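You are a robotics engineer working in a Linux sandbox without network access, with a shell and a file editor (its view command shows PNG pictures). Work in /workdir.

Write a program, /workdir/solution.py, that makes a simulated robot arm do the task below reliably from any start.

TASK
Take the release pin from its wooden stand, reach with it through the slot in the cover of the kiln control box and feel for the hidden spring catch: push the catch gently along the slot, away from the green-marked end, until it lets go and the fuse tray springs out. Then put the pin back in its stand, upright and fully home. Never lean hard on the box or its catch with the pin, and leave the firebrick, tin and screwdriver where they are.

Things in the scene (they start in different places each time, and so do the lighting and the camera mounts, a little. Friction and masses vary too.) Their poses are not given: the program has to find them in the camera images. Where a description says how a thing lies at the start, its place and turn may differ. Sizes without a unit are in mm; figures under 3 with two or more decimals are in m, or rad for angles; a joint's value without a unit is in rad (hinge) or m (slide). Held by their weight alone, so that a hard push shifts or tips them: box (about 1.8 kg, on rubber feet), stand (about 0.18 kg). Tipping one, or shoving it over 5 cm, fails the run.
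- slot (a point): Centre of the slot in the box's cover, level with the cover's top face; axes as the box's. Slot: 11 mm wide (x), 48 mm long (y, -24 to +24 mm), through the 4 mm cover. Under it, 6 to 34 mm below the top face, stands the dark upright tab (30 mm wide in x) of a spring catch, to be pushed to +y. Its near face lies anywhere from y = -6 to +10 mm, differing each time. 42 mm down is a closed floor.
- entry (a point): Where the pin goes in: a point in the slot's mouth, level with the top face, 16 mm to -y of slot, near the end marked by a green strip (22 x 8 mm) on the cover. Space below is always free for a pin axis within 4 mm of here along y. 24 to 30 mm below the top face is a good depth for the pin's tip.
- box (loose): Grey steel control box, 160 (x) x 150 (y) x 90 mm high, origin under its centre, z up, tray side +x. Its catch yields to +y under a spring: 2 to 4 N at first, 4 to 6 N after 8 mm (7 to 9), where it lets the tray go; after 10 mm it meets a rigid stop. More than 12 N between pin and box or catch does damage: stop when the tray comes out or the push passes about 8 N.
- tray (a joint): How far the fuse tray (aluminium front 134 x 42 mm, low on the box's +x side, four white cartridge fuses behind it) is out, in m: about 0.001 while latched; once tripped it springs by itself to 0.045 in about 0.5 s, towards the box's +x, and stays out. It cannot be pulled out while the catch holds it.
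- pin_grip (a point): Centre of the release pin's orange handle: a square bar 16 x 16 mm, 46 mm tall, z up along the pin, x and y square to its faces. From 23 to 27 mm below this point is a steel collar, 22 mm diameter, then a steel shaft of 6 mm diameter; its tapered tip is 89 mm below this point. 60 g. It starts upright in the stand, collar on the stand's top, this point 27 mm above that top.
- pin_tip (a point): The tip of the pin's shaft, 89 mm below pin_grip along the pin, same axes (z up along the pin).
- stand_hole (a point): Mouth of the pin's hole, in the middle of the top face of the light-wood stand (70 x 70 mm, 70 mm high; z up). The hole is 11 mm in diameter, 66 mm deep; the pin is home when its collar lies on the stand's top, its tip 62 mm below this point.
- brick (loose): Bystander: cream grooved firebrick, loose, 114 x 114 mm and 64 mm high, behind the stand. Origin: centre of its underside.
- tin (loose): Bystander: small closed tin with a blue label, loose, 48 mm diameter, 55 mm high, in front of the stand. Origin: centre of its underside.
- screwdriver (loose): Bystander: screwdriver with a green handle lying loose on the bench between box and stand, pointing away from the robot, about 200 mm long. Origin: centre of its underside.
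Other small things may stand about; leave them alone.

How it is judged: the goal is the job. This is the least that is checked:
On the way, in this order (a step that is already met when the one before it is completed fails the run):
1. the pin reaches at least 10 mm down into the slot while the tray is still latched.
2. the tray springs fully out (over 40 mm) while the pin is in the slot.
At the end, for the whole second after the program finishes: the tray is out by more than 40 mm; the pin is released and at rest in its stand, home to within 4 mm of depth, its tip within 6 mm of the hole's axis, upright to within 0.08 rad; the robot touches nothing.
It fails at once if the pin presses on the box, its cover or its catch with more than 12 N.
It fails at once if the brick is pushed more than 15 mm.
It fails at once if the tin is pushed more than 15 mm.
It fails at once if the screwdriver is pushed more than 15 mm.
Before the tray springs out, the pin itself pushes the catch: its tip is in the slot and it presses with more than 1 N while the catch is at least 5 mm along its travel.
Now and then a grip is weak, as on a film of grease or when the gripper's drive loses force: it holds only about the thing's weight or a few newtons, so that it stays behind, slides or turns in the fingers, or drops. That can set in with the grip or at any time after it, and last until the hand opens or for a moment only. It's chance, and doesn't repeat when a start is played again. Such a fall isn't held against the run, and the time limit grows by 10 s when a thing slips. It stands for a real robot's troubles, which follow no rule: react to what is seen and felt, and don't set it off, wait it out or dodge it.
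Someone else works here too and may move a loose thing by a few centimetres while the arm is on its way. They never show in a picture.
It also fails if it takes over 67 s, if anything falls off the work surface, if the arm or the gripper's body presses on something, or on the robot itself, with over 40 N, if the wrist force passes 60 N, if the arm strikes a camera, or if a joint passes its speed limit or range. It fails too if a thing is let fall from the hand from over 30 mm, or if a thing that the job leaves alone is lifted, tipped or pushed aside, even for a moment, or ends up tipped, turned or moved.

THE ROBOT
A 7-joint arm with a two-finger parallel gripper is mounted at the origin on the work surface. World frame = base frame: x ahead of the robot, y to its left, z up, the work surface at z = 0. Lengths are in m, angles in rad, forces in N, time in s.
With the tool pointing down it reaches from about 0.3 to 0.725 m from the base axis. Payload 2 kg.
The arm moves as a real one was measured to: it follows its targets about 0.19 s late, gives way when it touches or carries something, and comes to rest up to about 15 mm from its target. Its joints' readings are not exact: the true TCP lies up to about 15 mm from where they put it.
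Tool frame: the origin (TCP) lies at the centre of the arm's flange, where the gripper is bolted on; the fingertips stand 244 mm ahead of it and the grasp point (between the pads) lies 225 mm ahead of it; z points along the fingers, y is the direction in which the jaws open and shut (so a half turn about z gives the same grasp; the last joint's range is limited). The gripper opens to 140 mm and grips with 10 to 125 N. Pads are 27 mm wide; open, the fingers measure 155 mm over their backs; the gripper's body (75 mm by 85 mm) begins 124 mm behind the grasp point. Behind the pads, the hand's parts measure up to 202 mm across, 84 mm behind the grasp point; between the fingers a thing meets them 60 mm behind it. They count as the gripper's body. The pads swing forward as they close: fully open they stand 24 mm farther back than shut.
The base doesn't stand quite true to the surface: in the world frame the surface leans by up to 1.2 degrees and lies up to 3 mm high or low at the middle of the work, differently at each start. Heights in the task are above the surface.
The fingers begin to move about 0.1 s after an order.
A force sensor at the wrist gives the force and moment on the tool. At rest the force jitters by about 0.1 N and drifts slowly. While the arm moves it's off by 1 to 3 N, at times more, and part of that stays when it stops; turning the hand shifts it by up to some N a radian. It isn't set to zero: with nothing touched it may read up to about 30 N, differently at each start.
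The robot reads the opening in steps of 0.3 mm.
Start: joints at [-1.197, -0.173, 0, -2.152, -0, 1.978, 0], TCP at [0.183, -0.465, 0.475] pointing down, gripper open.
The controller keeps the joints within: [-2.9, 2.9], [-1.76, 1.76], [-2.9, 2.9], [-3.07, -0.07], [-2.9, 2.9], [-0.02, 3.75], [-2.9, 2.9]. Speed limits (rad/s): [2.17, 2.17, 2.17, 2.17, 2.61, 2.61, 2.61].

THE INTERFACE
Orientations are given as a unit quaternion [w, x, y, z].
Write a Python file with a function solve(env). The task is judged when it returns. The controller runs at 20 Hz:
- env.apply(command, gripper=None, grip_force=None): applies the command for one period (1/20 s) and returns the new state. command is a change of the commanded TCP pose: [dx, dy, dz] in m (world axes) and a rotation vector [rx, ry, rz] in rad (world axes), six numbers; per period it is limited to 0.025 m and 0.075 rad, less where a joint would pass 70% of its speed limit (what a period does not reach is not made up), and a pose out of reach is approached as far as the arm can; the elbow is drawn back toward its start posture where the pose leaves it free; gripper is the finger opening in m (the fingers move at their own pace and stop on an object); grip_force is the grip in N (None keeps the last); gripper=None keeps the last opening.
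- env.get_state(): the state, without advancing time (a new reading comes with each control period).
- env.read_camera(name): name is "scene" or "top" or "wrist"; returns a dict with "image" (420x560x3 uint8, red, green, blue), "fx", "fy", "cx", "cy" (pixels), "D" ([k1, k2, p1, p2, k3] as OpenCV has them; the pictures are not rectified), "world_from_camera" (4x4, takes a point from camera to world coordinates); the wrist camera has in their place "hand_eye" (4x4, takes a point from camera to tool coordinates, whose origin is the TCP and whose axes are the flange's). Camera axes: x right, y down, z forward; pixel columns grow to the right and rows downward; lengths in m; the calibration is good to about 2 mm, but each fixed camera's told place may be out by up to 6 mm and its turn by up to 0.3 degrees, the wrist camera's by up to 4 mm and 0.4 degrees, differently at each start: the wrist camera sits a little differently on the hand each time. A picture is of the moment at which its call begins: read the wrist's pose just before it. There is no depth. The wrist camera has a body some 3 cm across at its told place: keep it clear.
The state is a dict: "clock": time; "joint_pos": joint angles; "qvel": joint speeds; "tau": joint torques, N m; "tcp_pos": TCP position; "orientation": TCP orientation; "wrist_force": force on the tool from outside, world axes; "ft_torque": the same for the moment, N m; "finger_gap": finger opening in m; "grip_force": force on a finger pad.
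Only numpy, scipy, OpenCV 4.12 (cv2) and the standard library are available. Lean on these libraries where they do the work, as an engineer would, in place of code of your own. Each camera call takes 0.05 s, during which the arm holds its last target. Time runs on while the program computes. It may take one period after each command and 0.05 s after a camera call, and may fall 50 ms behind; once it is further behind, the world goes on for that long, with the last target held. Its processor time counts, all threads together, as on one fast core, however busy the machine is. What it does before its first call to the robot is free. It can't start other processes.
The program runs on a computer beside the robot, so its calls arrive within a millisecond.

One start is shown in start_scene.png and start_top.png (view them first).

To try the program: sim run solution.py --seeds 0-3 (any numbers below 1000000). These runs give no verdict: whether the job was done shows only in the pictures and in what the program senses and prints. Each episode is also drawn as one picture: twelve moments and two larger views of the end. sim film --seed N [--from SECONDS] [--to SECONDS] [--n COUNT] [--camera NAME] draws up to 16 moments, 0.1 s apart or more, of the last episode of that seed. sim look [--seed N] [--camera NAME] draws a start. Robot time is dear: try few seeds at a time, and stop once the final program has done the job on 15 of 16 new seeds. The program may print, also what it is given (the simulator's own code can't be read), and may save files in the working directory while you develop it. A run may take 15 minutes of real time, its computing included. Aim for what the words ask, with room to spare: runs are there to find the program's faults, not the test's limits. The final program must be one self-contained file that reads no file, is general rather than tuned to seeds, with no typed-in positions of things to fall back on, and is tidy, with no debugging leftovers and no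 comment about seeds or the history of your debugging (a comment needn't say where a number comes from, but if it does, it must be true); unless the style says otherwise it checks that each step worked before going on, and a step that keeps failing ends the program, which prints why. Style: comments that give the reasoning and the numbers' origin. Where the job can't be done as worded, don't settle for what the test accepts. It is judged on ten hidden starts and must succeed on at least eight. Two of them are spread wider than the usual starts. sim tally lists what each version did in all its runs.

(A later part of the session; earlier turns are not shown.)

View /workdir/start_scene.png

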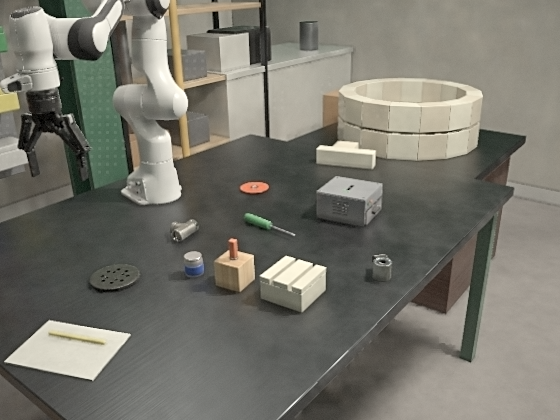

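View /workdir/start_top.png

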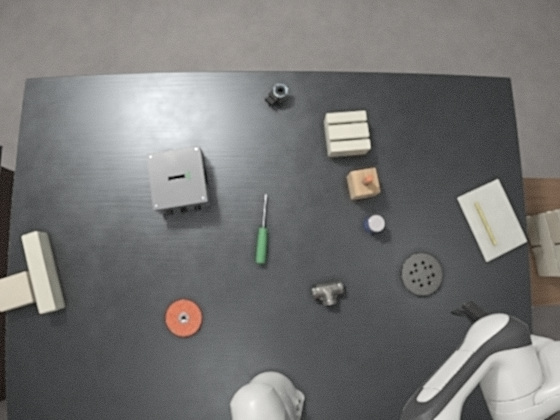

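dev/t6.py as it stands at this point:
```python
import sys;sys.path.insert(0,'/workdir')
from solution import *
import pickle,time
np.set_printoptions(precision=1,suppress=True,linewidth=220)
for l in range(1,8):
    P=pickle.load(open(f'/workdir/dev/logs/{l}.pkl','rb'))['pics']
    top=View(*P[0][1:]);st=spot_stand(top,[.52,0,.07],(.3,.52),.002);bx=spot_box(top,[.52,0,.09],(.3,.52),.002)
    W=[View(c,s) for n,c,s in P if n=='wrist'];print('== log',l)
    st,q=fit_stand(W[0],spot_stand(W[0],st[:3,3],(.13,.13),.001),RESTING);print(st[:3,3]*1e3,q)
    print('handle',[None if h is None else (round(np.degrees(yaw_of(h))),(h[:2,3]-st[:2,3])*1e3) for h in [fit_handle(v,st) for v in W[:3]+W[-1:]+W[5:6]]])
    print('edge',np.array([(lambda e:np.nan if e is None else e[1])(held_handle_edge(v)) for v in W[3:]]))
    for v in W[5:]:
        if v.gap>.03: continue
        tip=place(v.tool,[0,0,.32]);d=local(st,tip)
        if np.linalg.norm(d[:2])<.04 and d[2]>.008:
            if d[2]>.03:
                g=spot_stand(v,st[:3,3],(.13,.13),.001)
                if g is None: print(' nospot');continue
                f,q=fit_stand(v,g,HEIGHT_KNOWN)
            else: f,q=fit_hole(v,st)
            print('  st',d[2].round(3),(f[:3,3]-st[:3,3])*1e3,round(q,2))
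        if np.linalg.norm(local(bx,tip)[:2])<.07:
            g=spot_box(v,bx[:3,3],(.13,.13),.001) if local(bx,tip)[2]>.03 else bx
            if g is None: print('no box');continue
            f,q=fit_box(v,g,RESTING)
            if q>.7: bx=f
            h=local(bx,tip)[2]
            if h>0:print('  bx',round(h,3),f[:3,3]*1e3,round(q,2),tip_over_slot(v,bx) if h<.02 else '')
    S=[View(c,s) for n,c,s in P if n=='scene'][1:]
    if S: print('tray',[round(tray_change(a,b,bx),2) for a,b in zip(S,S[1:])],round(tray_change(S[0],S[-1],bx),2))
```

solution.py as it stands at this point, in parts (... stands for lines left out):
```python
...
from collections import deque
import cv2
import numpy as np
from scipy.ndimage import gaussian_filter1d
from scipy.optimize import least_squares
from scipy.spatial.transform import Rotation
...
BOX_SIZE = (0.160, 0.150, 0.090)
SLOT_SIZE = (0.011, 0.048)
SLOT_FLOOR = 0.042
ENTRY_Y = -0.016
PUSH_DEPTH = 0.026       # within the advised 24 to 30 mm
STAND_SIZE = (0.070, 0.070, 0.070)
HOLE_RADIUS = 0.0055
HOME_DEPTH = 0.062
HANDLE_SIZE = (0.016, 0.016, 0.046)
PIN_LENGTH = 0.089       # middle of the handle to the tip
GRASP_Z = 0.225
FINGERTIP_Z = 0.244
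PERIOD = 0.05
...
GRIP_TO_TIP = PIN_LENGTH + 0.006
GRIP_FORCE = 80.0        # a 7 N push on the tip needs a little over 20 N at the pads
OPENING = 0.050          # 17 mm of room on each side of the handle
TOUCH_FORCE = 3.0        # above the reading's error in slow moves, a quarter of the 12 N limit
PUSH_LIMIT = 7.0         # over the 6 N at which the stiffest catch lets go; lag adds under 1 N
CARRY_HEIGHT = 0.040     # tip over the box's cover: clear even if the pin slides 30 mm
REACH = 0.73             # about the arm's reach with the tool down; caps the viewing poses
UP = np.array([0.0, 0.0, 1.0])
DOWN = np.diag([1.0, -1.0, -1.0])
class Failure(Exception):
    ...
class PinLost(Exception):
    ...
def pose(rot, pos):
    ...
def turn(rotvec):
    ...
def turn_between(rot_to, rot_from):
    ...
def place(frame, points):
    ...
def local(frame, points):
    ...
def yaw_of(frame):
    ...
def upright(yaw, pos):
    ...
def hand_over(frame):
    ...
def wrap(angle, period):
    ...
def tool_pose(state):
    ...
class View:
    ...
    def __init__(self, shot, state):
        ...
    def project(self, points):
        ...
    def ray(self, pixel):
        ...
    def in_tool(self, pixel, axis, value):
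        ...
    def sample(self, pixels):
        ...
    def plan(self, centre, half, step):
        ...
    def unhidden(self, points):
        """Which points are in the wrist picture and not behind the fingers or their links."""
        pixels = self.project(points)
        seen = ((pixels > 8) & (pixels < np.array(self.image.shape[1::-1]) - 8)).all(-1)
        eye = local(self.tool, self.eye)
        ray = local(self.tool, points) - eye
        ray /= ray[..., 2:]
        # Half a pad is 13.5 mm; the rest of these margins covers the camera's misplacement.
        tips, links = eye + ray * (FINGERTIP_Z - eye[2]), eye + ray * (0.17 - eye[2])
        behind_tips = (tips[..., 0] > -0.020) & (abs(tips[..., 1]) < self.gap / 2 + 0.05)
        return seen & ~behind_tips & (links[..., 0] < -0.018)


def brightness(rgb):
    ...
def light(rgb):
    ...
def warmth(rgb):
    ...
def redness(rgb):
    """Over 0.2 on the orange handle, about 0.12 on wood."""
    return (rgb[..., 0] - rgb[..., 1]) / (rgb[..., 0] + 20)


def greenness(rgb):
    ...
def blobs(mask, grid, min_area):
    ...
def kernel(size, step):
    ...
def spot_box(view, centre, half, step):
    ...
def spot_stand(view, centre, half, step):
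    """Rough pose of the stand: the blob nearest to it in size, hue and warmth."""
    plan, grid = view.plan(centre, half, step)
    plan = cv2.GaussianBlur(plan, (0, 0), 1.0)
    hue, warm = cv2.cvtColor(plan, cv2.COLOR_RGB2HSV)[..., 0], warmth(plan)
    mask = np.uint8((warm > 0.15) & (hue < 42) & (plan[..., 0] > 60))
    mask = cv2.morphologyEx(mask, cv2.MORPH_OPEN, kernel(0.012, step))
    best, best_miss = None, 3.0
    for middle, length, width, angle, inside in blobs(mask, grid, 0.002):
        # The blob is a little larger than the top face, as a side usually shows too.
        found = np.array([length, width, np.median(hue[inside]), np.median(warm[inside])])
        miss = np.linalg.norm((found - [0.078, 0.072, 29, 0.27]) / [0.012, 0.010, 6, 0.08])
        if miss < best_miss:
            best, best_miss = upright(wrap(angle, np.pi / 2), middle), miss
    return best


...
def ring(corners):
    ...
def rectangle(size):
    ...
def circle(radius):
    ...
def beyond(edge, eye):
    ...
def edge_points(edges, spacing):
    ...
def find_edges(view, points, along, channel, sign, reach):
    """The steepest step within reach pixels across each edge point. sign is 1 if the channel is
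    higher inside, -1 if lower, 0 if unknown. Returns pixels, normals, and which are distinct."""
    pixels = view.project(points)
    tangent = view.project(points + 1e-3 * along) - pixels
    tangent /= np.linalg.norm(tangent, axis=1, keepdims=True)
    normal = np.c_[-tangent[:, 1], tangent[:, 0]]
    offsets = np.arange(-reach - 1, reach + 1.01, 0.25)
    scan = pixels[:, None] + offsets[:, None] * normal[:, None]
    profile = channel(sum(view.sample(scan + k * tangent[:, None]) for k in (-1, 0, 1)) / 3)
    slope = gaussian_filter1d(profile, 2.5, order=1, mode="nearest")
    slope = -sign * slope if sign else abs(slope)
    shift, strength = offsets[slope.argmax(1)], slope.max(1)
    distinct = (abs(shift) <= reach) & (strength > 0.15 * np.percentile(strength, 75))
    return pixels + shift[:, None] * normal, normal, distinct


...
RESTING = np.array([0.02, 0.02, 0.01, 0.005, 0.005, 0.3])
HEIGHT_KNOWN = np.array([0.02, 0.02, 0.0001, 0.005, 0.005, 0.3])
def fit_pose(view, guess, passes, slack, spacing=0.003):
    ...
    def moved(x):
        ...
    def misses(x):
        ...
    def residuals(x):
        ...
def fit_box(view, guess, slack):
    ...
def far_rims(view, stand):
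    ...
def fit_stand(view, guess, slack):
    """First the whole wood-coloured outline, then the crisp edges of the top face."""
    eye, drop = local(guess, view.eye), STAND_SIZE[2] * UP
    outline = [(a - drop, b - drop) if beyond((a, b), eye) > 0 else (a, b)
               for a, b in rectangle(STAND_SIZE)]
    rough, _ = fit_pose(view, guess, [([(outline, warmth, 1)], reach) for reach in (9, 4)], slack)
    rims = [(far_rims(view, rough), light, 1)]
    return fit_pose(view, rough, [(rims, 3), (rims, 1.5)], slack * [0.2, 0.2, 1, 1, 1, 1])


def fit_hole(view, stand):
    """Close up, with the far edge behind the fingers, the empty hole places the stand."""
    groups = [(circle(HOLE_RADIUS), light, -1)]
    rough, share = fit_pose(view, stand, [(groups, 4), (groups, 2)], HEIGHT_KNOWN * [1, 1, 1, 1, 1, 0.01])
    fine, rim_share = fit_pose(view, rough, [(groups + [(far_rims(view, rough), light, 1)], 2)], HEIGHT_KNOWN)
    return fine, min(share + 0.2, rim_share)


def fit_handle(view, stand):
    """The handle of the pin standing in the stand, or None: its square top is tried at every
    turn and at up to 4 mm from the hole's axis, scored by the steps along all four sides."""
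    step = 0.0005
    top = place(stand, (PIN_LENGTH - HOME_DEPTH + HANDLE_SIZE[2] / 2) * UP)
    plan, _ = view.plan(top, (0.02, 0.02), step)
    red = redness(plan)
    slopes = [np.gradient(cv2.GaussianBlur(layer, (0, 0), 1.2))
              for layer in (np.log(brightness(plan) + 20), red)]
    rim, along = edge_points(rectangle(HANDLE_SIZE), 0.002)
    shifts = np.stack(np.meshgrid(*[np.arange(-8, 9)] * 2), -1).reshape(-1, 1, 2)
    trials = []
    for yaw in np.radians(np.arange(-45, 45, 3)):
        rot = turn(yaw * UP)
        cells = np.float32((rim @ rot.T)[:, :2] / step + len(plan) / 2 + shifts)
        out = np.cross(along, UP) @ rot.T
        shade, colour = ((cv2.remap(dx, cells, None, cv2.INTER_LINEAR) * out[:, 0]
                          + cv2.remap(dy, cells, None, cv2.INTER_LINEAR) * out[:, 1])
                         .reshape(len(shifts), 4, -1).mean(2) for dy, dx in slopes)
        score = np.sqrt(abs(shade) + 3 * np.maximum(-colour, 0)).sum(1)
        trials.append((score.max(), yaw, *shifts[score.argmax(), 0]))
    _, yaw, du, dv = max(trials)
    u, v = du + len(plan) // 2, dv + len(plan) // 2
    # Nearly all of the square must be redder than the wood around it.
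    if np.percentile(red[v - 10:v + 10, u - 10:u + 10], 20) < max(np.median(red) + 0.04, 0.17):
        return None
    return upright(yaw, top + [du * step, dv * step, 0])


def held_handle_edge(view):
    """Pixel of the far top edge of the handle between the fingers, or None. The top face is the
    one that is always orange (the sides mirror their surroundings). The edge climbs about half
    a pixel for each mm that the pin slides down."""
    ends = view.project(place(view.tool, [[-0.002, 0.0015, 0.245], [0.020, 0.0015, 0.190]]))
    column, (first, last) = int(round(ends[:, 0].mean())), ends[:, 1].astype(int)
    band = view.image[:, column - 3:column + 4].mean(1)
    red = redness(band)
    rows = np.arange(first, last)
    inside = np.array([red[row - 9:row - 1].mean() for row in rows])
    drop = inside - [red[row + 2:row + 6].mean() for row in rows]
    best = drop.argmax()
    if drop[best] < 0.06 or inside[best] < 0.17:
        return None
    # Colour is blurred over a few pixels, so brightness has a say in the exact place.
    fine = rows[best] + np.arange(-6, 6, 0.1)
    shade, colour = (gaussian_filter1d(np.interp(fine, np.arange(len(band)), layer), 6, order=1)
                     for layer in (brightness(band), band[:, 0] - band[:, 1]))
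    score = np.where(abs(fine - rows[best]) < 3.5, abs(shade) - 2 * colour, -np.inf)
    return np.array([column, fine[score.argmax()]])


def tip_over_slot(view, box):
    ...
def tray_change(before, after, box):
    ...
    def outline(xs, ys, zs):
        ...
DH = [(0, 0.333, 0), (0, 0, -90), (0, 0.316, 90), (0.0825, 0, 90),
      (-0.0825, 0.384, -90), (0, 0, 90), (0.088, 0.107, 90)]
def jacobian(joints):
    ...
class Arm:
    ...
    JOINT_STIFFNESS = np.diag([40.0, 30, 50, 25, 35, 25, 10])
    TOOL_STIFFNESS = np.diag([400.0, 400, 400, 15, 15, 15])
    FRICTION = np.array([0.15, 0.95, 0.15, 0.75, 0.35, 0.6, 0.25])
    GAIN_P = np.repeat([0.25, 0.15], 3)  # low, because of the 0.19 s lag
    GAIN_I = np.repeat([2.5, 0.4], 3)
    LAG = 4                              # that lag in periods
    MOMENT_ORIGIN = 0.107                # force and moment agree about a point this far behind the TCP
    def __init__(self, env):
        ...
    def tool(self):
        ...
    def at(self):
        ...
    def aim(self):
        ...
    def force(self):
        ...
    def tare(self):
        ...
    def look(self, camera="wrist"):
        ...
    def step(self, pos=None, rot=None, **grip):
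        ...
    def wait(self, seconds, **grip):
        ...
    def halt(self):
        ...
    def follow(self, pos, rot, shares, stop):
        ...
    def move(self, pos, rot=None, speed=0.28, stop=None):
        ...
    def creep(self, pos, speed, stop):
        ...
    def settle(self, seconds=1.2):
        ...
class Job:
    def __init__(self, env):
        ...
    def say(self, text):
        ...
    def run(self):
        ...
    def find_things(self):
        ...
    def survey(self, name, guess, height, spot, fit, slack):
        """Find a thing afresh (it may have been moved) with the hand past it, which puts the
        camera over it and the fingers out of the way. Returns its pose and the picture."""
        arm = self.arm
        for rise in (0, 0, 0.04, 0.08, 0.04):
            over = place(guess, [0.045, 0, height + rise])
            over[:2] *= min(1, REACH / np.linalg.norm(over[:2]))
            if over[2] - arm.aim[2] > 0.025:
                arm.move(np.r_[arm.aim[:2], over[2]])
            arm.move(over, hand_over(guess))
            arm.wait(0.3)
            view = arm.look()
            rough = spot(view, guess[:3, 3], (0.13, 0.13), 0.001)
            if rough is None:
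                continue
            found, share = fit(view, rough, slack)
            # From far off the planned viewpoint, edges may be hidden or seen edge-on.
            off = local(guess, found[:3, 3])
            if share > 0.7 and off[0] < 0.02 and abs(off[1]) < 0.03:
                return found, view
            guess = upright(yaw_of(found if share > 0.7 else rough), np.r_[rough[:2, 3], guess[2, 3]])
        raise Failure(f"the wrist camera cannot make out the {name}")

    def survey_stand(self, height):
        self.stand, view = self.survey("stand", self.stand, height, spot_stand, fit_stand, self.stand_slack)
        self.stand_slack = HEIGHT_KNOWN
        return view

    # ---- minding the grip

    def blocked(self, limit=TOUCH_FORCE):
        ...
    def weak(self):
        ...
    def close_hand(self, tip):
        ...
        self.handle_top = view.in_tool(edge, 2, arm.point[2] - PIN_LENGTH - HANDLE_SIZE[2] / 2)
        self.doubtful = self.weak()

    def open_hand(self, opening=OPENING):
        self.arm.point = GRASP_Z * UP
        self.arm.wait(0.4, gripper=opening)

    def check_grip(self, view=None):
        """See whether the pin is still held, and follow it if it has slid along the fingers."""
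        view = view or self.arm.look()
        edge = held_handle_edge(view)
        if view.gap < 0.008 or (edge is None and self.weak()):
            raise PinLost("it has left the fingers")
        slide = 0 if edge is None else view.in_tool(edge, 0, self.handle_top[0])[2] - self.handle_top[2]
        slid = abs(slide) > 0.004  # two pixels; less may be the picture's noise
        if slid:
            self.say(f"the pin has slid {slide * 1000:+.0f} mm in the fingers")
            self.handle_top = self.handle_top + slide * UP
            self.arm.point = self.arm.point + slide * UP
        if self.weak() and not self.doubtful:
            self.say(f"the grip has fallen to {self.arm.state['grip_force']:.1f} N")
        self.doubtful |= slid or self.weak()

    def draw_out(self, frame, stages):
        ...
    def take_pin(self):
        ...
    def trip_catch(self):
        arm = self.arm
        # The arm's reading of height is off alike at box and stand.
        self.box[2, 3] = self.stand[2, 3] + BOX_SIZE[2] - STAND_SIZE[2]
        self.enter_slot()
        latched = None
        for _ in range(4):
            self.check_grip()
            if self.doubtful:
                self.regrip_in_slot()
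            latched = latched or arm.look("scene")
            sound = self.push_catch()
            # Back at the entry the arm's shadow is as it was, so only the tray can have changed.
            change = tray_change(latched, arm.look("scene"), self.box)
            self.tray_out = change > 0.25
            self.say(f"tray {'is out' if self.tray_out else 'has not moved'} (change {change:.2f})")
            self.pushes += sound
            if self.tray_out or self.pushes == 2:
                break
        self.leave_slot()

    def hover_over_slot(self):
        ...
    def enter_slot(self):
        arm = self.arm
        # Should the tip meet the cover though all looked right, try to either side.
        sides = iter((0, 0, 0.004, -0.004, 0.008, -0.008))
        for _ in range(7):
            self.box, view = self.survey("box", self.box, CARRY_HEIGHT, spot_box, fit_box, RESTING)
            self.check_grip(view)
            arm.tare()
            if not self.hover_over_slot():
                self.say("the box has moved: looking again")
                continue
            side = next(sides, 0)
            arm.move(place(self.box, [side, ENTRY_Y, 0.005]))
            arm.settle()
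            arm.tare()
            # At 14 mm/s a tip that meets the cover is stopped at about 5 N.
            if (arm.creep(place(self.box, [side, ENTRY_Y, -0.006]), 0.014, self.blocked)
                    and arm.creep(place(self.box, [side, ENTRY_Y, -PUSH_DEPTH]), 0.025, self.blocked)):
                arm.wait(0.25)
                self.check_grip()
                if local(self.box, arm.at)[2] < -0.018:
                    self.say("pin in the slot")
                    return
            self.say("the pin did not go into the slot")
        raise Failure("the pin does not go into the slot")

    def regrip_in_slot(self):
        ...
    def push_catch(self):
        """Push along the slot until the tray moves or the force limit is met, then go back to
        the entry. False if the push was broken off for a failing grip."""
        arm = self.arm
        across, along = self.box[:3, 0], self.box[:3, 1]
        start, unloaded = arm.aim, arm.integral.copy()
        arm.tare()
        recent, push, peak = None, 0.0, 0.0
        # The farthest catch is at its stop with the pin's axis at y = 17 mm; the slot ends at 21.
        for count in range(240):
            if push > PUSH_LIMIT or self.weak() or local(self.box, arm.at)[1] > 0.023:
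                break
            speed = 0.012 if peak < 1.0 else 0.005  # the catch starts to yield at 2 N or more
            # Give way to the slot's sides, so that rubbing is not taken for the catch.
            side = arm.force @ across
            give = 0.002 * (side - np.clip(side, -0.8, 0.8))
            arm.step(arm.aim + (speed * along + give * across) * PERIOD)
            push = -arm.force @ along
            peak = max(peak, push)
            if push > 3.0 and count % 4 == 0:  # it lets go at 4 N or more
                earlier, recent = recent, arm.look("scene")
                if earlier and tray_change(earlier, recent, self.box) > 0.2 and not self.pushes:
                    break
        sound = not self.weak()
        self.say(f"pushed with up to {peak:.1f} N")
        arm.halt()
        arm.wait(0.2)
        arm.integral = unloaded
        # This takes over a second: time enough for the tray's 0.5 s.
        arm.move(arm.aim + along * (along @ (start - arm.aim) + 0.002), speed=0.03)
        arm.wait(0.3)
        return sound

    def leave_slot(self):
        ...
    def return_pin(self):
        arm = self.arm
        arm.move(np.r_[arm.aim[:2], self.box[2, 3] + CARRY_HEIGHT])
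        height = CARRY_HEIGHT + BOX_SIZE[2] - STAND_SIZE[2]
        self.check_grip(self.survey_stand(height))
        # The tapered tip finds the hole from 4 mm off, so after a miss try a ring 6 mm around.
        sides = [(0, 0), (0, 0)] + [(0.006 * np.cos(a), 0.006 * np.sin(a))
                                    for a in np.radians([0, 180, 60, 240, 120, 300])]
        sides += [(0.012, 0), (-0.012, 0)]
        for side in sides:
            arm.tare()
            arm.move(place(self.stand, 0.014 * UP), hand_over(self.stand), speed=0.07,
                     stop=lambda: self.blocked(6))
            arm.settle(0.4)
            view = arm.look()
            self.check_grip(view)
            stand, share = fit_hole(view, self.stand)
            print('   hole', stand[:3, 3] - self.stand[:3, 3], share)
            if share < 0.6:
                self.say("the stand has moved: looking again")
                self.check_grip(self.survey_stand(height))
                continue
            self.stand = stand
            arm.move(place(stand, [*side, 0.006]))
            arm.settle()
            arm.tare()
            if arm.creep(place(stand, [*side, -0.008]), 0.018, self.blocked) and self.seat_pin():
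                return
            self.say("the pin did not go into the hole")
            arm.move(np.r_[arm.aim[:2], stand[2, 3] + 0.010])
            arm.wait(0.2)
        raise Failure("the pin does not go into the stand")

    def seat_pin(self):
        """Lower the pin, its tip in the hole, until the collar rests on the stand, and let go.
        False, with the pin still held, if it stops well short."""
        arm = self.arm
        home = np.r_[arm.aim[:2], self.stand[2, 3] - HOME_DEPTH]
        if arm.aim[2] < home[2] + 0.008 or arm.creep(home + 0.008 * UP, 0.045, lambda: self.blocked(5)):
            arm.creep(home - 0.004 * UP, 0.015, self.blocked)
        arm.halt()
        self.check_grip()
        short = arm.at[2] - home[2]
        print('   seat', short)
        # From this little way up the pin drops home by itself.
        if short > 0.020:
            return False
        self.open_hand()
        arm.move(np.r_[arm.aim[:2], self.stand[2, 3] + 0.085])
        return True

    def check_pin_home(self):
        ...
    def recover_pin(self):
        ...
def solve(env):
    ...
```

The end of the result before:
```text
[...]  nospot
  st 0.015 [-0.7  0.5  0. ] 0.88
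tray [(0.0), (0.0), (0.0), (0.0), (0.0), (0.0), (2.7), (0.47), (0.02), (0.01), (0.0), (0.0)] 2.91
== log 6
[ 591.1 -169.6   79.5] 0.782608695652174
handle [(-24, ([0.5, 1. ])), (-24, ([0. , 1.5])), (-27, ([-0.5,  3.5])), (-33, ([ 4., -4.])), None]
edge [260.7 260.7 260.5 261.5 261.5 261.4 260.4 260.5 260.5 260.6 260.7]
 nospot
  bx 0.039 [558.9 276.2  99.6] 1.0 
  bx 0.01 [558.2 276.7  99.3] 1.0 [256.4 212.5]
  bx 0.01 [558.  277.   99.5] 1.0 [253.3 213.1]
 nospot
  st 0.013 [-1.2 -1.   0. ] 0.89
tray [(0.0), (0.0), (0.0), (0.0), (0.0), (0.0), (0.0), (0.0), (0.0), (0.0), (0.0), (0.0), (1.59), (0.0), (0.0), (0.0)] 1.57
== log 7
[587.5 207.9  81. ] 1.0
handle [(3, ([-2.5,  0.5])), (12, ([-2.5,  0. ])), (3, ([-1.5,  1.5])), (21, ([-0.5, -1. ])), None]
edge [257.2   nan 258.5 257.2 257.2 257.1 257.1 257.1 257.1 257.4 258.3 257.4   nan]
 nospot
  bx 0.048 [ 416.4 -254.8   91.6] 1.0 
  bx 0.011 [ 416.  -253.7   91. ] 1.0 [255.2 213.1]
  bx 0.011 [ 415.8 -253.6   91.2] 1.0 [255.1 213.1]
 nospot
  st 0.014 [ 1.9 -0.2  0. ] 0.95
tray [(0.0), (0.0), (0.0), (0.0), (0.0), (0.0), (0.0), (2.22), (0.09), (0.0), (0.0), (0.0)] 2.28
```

```bash
cd /workdir; python3 - <<'E'
s=open('solution.py').read()
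s=s.replace('''    """Over 0.2 on the orange handle, about 0.12 on wood."""
    return (rgb[..., 0] - rgb[..., 1]) / (rgb[..., 0] + 20)''','''    """0.07 to 0.3 on the orange handle; near 0 on wood and on grey alike."""
    return (rgb[..., 0] - 2 * rgb[..., 1] + rgb[..., 2]) / (rgb[..., 0] + 20)''')
s=s.replace("< max(np.median(red) + 0.04, 0.17)","< np.median(red) + 0.035")
s=s.replace("drop[best] < 0.06 or inside[best] < 0.17","drop[best] < 0.04 or inside[best] < 0.045")
s=s.replace("""    inside = np.array([red[row - 9:row - 1].mean() for row in rows])
    drop = inside - [red[row + 2:row + 6].mean() for row in rows]""","""    inside = np.array([red[row - 6:row].mean() for row in rows])
    drop = inside - [red[row + 1:row + 6].mean() for row in rows]""")
s=s.replace("band[:, 0] - band[:, 1]))","band @ [1, -2, 1]))").replace("< 3.5, abs(shade) - 2 * colour","< 2.5, abs(shade) - 2 * colour")
s=s.replace('''        return seen & ~behind_tips & (links[..., 0] < -0.018)''','''        between = np.maximum(abs(tips[..., 1]), abs(links[..., 1])) < self.gap / 2 - 0.010
        return seen & ((~behind_tips & (links[..., 0] < -0.018)) | (between & (links[..., 0] < 0.02)))''')
s=s.replace('''    mask = cv2.morphologyEx(mask, cv2.MORPH_OPEN, kernel(0.012, step))
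''','''    if view.on_wrist:
        mask &= view.unhidden(grid)
    mask = cv2.morphologyEx(mask, cv2.MORPH_OPEN, kernel(0.012, step))
''').replace('''        # The blob is a little larger than the top face, as a side usually shows too.
''','''        # The blob is a little larger than the top face, as a side usually shows too; but the
        # fingers may hide up to half of it.
        if view.on_wrist and width > 0.035:
            width = max(width, 0.065)
''')
s=s.replace("strength > 0.15 *","strength > 0.07 *")
s=s.replace('''    rough, _ = fit_pose(view, guess, [([(outline, warmth, 1)], reach) for reach in (9, 4)], slack)
    rims = [(far_rims(view, rough), light, 1)]
    return fit_pose(view, rough, [(rims, 3), (rims, 1.5)], slack * [0.2, 0.2, 1, 1, 1, 1])''','''    # The blurred colour is no good for measuring distance, so the height is left to the rims.
    rough, _ = fit_pose(view, guess, [([(outline, warmth, 1)], reach) for reach in (9, 4)], HEIGHT_KNOWN)
    rims = [(far_rims(view, rough), light, 1)]
    return fit_pose(view, rough, [(rims, 5), (rims, 2.5), (rims, 1.5)], slack)''')
s=s.replace("change > 0.25","change > 0.5").replace("self.box) > 0.2 and","self.box) > 0.5 and").replace("[0.045, 0, height + rise]","[0.055, 0, height + rise]")
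open('solution.py','w').write(s)
E
python3 dev/t6.py | sed 's/np.float64//g;s/array//g' | grep -v -e bx -e tray
```

```text
== log 1
[687.4 213.6  73. ] 1.0
handle [(-12, ([-1.,  1.])), (-9, ([-2. ,  0.5])), (-12, ([-3. ,  1.5])), (-6, ([ 1., -1.])), None]
edge [259.8 259.6 260.6 260.3 260.2 260.2 260.2 260.2 260.2 260.5 260.2 259.7 231.6]
  st 0.052 [-1.7 -2.3  0. ] 1.0
  st 0.048 [ 4.8 -2.4  0. ] 1.0
  st 0.013 [-1.1 -1.3  0. ] 0.95
== log 2
[ 472.  -258.1   69.7] 1.0
handle [(-21, ([0., 2.])), (-18, ([-1.5,  1. ])), (-18, ([-2. ,  3.5])), (-18, ([ 1. , -0.5])), None]
edge [261.2 261.  261.1 260.9 260.9 261.1 261.2 261.  261.3 232.2]
  st 0.051 [-14.9   3.3   0. ] 0.93
  st 0.05 [-1.5 -0.8  0. ] 1.0
  st 0.016 [-0.9  0.3  0. ] 1.0
== log 3
[ 498.9 -200.6   77.1] 1.0
handle [(-21, ([1.5, 1.5])), (-15, ([-0.5,  2. ])), (-15, ([-1.,  3.])), (-12, ([0., 0.])), None]
edge [262.1 261.8 262.6 261.8 261.8 261.8 261.9 261.8 261.7 261.9 261.  262.6 231.4]
  st 0.05 [-1.8 -1.   0. ] 1.0
  st 0.049 [-2.  -1.4  0. ] 1.0
  st 0.013 [-1.1 -0.3  0. ] 0.98
== log 4
[569.  145.7  74.7] 1.0
handle [(-6, ([-2.5,  0. ])), (-15, ([-3. ,  1.5])), (-15, ([-4. ,  2.5])), (-27, ([-2. , -0.5])), None]
edge [257.6 257.6 257.8 257.3 257.8 257.8 257.8 257.8 257.8 257.9 260.7 257.6   nan]
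  st 0.051 [-8.9  1.2  0. ] 1.0
  st 0.048 [ 0.6 -1.2  0. ] 1.0
  st 0.033 [-8.8  1.4  0. ] 1.0
== log 5
[489.7 258.2  75.4] 1.0
handle [(-18, ([-0.5,  0. ])), (-21, ([-1.5,  0.5])), (-21, ([-3.,  2.])), (-18, ([ 1., -1.])), None]
edge [261.2 261.  261.3 261.2 261.1 261.1 261.1 261.1 261.1 261.  261.4 261.1 231.6]
  st 0.052 [-9.1  2.9  0. ] 0.97
  st 0.049 [-0.2 -0.4  0. ] 1.0
  st 0.015 [-0.7  0.5  0. ] 0.9
== log 6
[ 591.6 -169.7   79.3] 1.0
handle [(-24, ([0.5, 1.5])), (-24, ([0. , 1.5])), (-27, ([-0.5,  3.5])), (-45, ([-1., -4.])), None]
edge [260.7 260.7 260.5 261.5 261.5 261.5 260.5 260.5 260.6 260.7 266.5]
  st 0.052 [-2.2 -2.4  0. ] 1.0
  st 0.049 [-3.1 -1.9  0. ] 1.0
  st 0.013 [-1.5 -0.9  0. ] 0.89
== log 7
[589.3 208.3  81. ] 1.0
handle [(3, ([-4.,  0.])), (6, ([-1.5,  0. ])), (3, ([-3.,  1.])), (21, ([-2. , -1.5])), None]
edge [257.2 257.4 258.6 257.1 257.2 257.  257.1 257.1 257.1 257.3 258.3 257.4   nan]
  st 0.051 [ 0.8 -1.9  0. ] 1.0
  st 0.048 [ 0.5 -1.3  0. ] 1.0
  st 0.014 [ 0.1 -0.7  0. ] 1.0
```

```bash
cd /workdir; python3 - <<'E'
import sys
from solution import *
import pickle
np.set_printoptions(precision=2,suppress=True,linewidth=220)
o=[]
for l,i in ((4,13),(6,13),(7,5),(7,3)):
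    v=[View(c,s) for n,c,s in pickle.load(open(f'dev/logs/{l}.pkl','rb'))['pics'] if n=='wrist'][i];e=held_handle_edge(v);print(e)
    b=v.image[248:275,int(e[0])-3:int(e[0])+4].mean(1);print(redness(b));print(brightness(b).round());print((b@[1,-2,1]).round())
    im=cv2.resize(v.image[220:280,220:270,::-1].astype(np.uint8),None,fx=8,fy=8,interpolation=cv2.INTER_CUBIC);cv2.circle(im,tuple(np.int32((e-220+.5)*8)),3,(0,255,0),-1);o.append(im)
cv2.imwrite('dev/a.png',np.hstack(o))
E
```

View /workdir/dev/a.png

```text
[244.  260.7]
[ 0.18  0.19  0.17  0.17  0.17  0.18  0.18  0.17  0.16  0.13  0.09  0.06  0.02 -0.01 -0.01 -0.02 -0.02 -0.02 -0.03 -0.03 -0.03 -0.03 -0.03 -0.04 -0.03 -0.04 -0.04]
[ 42.  36.  39.  38.  35.  31.  29.  28.  32.  40.  52.  40.  45.  84. 110. 116. 118. 117. 117. 119. 120. 123. 125. 126. 127. 132. 137.]
[14. 14. 13. 13. 12. 12. 11. 11. 10.  9.  7.  4.  2. -1. -2. -3. -3. -3. -4. -4. -4. -5. -5. -6. -5. -6. -6.]
[244.  266.5]
[ 0.14  0.14  0.14  0.14  0.15  0.14  0.14  0.15  0.14  0.14  0.13  0.12  0.11  0.1   0.09  0.07  0.05  0.03  0.01 -0.01 -0.02 -0.02 -0.02 -0.02 -0.03 -0.03 -0.03]
[104. 102. 103. 102.  98.  98.  97.  98. 102. 105. 106. 108. 106.  87.  74.  72.  67.  61.  80. 119. 144. 154. 159. 164. 170. 178. 184.]
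[22. 22. 21. 21. 22. 21. 21. 22. 22. 21. 21. 19. 15. 12.  9.  7.  5.  3.  1. -1. -3. -3. -4. -5. -5. -6. -6.]
[244.  258.6]
[ 0.12  0.12  0.12  0.12  0.12  0.12  0.12  0.12  0.11  0.09  0.09  0.1   0.08  0.03  0.01 -0.    0.   -0.01 -0.01 -0.02 -0.02 -0.03 -0.03 -0.03 -0.03 -0.03 -0.04]
[189. 189. 190. 191. 190. 188. 186. 186. 193. 200. 166.  95.  63.  73.  74.  76.  73.  69.  62.  64.  73.  91. 113. 125. 131. 132. 134.]
[31. 31. 31. 31. 31. 30. 30. 29. 27. 24. 19. 13.  8.  3.  1. -0.  0. -1. -1. -2. -2. -3. -4. -5. -5. -5. -6.]
[244.  257.2]
[ 0.12  0.12  0.12  0.12  0.12  0.12  0.11  0.11  0.1   0.07  0.04  0.02  0.01 -0.   -0.01 -0.01 -0.01 -0.01 -0.01 -0.01 -0.01 -0.01 -0.   -0.   -0.    0.    0.01]
[189. 189. 190. 190. 190. 187. 185. 183. 185. 197. 209. 212. 212. 212. 213. 215. 216. 216. 217. 217. 219. 224. 228. 216. 162.  96.  76.]
[31. 30. 30. 31. 31. 30. 29. 27. 24. 18. 12.  6.  2. -0. -2. -1. -2. -2. -2. -2. -2. -2. -1. -1. -0.  0.  1.]
```

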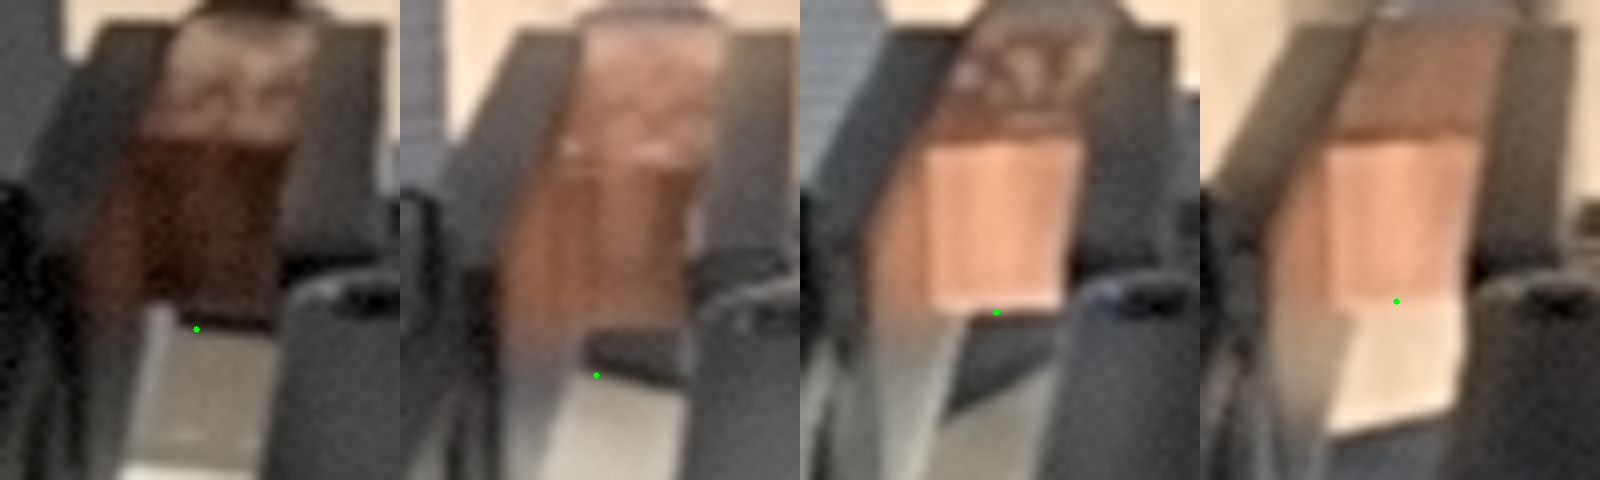

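```bash
cd /workdir; python3 - <<'E'
s=open('solution.py').read()
s=s.replace("[[-0.002, 0.0015, 0.245], [0.020, 0.0015, 0.190]]","[[-0.002, 0, 0.245], [0.020, 0, 0.190]]")
s=s.replace('''def fit_handle(view''','''def fit_empty_stand(view, guess, slack):
    """The hole is the spot that is darker than the wood on all sides of it."""
    step = 0.001
    plan, grid = view.plan(guess[:3, 3], (0.036, 0.036), step)
    grey = cv2.GaussianBlur(np.log(brightness(plan) + 20), (0, 0), 2.0)
    around = np.uint8(cv2.circle(np.zeros((19, 19), np.uint8), (9, 9), 9, 1))
    depth = np.where(view.unhidden(grid), cv2.erode(grey, around) - grey, -np.inf)[10:-10, 10:-10]
    centre = grid[10:-10, 10:-10].reshape(-1, 3)[depth.argmax()]
    rough = upright(yaw_of(guess), centre)
    rough, _ = fit_pose(view, rough, [([(far_rims(view, rough), light, 1)], 5)], slack * [0.02, 0.1, 1, 1, 1, 1])
    return fit_hole(view, rough)


def fit_handle(view''')
s=s.replace('''    def survey_stand(self, height):
        self.stand, view = self.survey("stand", self.stand, height, spot_stand, fit_stand, self.stand_slack)''','''    def survey_stand(self, height, fit=fit_stand):
        self.stand, view = self.survey("stand", self.stand, height, spot_stand, fit, self.stand_slack)''')
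s=s.replace("self.survey_stand(height))","self.survey_stand(height, fit_empty_stand))")
s=s.replace('''    def check_grip(self, view=None):
        """See whether the pin is still held, and follow it if it has slid along the fingers."""''','''    def check_grip(self, view=None, pressed=False):
        """See whether the pin is still held, and follow it if it has slid along the fingers.
        It can slide up only if it was pressed; otherwise that is an edge in the background."""''')
s=s.replace("slid = abs(slide) > 0.004 ","slid = (abs(slide) if pressed else slide) > 0.004 ")
s=s.replace('''                arm.wait(0.25)
                self.check_grip()
                if local(self.box, arm.at)[2] < -0.018:
                    self.say("pin in the slot")
                    return
''','''                arm.wait(0.25)
                self.check_grip(pressed=True)
                if local(self.box, arm.at)[2] < -0.018:
                    self.say("pin in the slot")
                    return
            self.check_grip(pressed=True)
''').replace('''        arm.halt()
        self.check_grip()
        short''','''        arm.halt()
        self.check_grip(pressed=True)
        short''').replace('''            self.say("the pin did not go into the hole")
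''','''            self.say("the pin did not go into the hole")
            self.check_grip(pressed=True)
''')
open('solution.py','w').write(s)
E
sed -i 's/f,q=fit_stand(v,g,HEIGHT_KNOWN)/f,q=fit_empty_stand(v,g,HEIGHT_KNOWN)/' dev/t6.py
python3 dev/t6.py | sed 's/np.float64//g;s/array//g' | grep -v -e bx -e tray -e handle
cat > dev/mk.sh <<'E'
cd /workdir; cat solution.py dev/rec.py > dev/run.py; cat >> dev/run.py <<'F'
_step=Arm.step
def step_(self,*a,**k):
    _step(self,*a,**k);self.error=np.r_[place(self.wanted[-5],self.point)-self.at,turn_between(self.wanted[-5][:3,:3],self.tool[:3,:3])];self.env.note(self)
Arm.step=step_
_solve=solve
def solve(env):
    np.set_printoptions(precision=4,suppress=True)
    env=Rec(env)
    try: _solve(env)
    finally: env.save()
F
E
```

```text
== log 1
[687.4 213.6  73. ] 1.0
edge [259.9 259.7 260.6 260.3 260.1 260.3 260.2 260.2 260.2 260.4 260.2 259.8 231.6]
  st 0.052 [-0.6 -2.3  0. ] 0.82
  st 0.048 [-0.2 -2.   0. ] 0.78
  st 0.013 [-1.1 -1.3  0. ] 0.95
== log 2
[ 472.  -258.1   69.7] 1.0
edge [261.3 261.  260.9 261.  260.9 261.1 261.  260.7 261.3 232.3]
  st 0.051 [-0.1 -1.2  0. ] 0.89
  st 0.05 [-0.5 -1.1  0. ] 0.91
  st 0.016 [-0.9  0.3  0. ] 1.0
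== log 3
[ 498.9 -200.6   77.1] 1.0
edge [262.4 264.5 261.2 261.7 261.7 261.7 261.8 261.7 261.6 262.  261.4 260.9 231.6]
  st 0.05 [-0.4 -1.3  0. ] 0.87
  st 0.049 [-0.  -1.8  0. ] 0.98
  st 0.013 [-1.1 -0.3  0. ] 0.98
== log 4
[569.  145.7  74.7] 1.0
edge [257.8 257.8 258.1 257.7 258.  258.  258.  258.  257.9 258.1 261.1 257.8   nan]
  st 0.051 [ 1.3 -1.3  0. ] 0.84
  st 0.048 [ 1.4 -1.4  0. ] 0.86
  st 0.033 [ 0.4 -0.7  0. ] 0.88
== log 5
[489.7 258.2  75.4] 1.0
edge [261.1 261.  261.5 261.3 261.1 261.1 261.1 261.1 261.1 261.  261.4 261.1 231.6]
  st 0.052 [ 0.2 -0.3  0. ] 0.76
  st 0.049 [ 0.7 -0.8  0. ] 0.7
  st 0.015 [-0.7  0.5  0. ] 0.9
== log 6
[ 591.6 -169.7   79.3] 1.0
edge [260.8 260.7 260.5 261.6 261.6 261.6 260.6 260.6 260.6 260.7 260.6]
  st 0.052 [ 0.3 -3.2  0. ] 0.65
  st 0.049 [-1.1 -2.1  0. ] 0.81
  st 0.013 [-1.5 -0.9  0. ] 0.89
== log 7
[589.3 208.3  81. ] 1.0
edge [257.1 257.2 258.6 257.1 257.1 257.  257.1 257.  257.  257.2 258.2 257.2   nan]
  st 0.051 [ 1.8 -1.6  0. ] 1.0
  st 0.048 [ 1.5 -1.   0. ] 0.97
  st 0.014 [ 0.1 -0.7  0. ] 1.0
```

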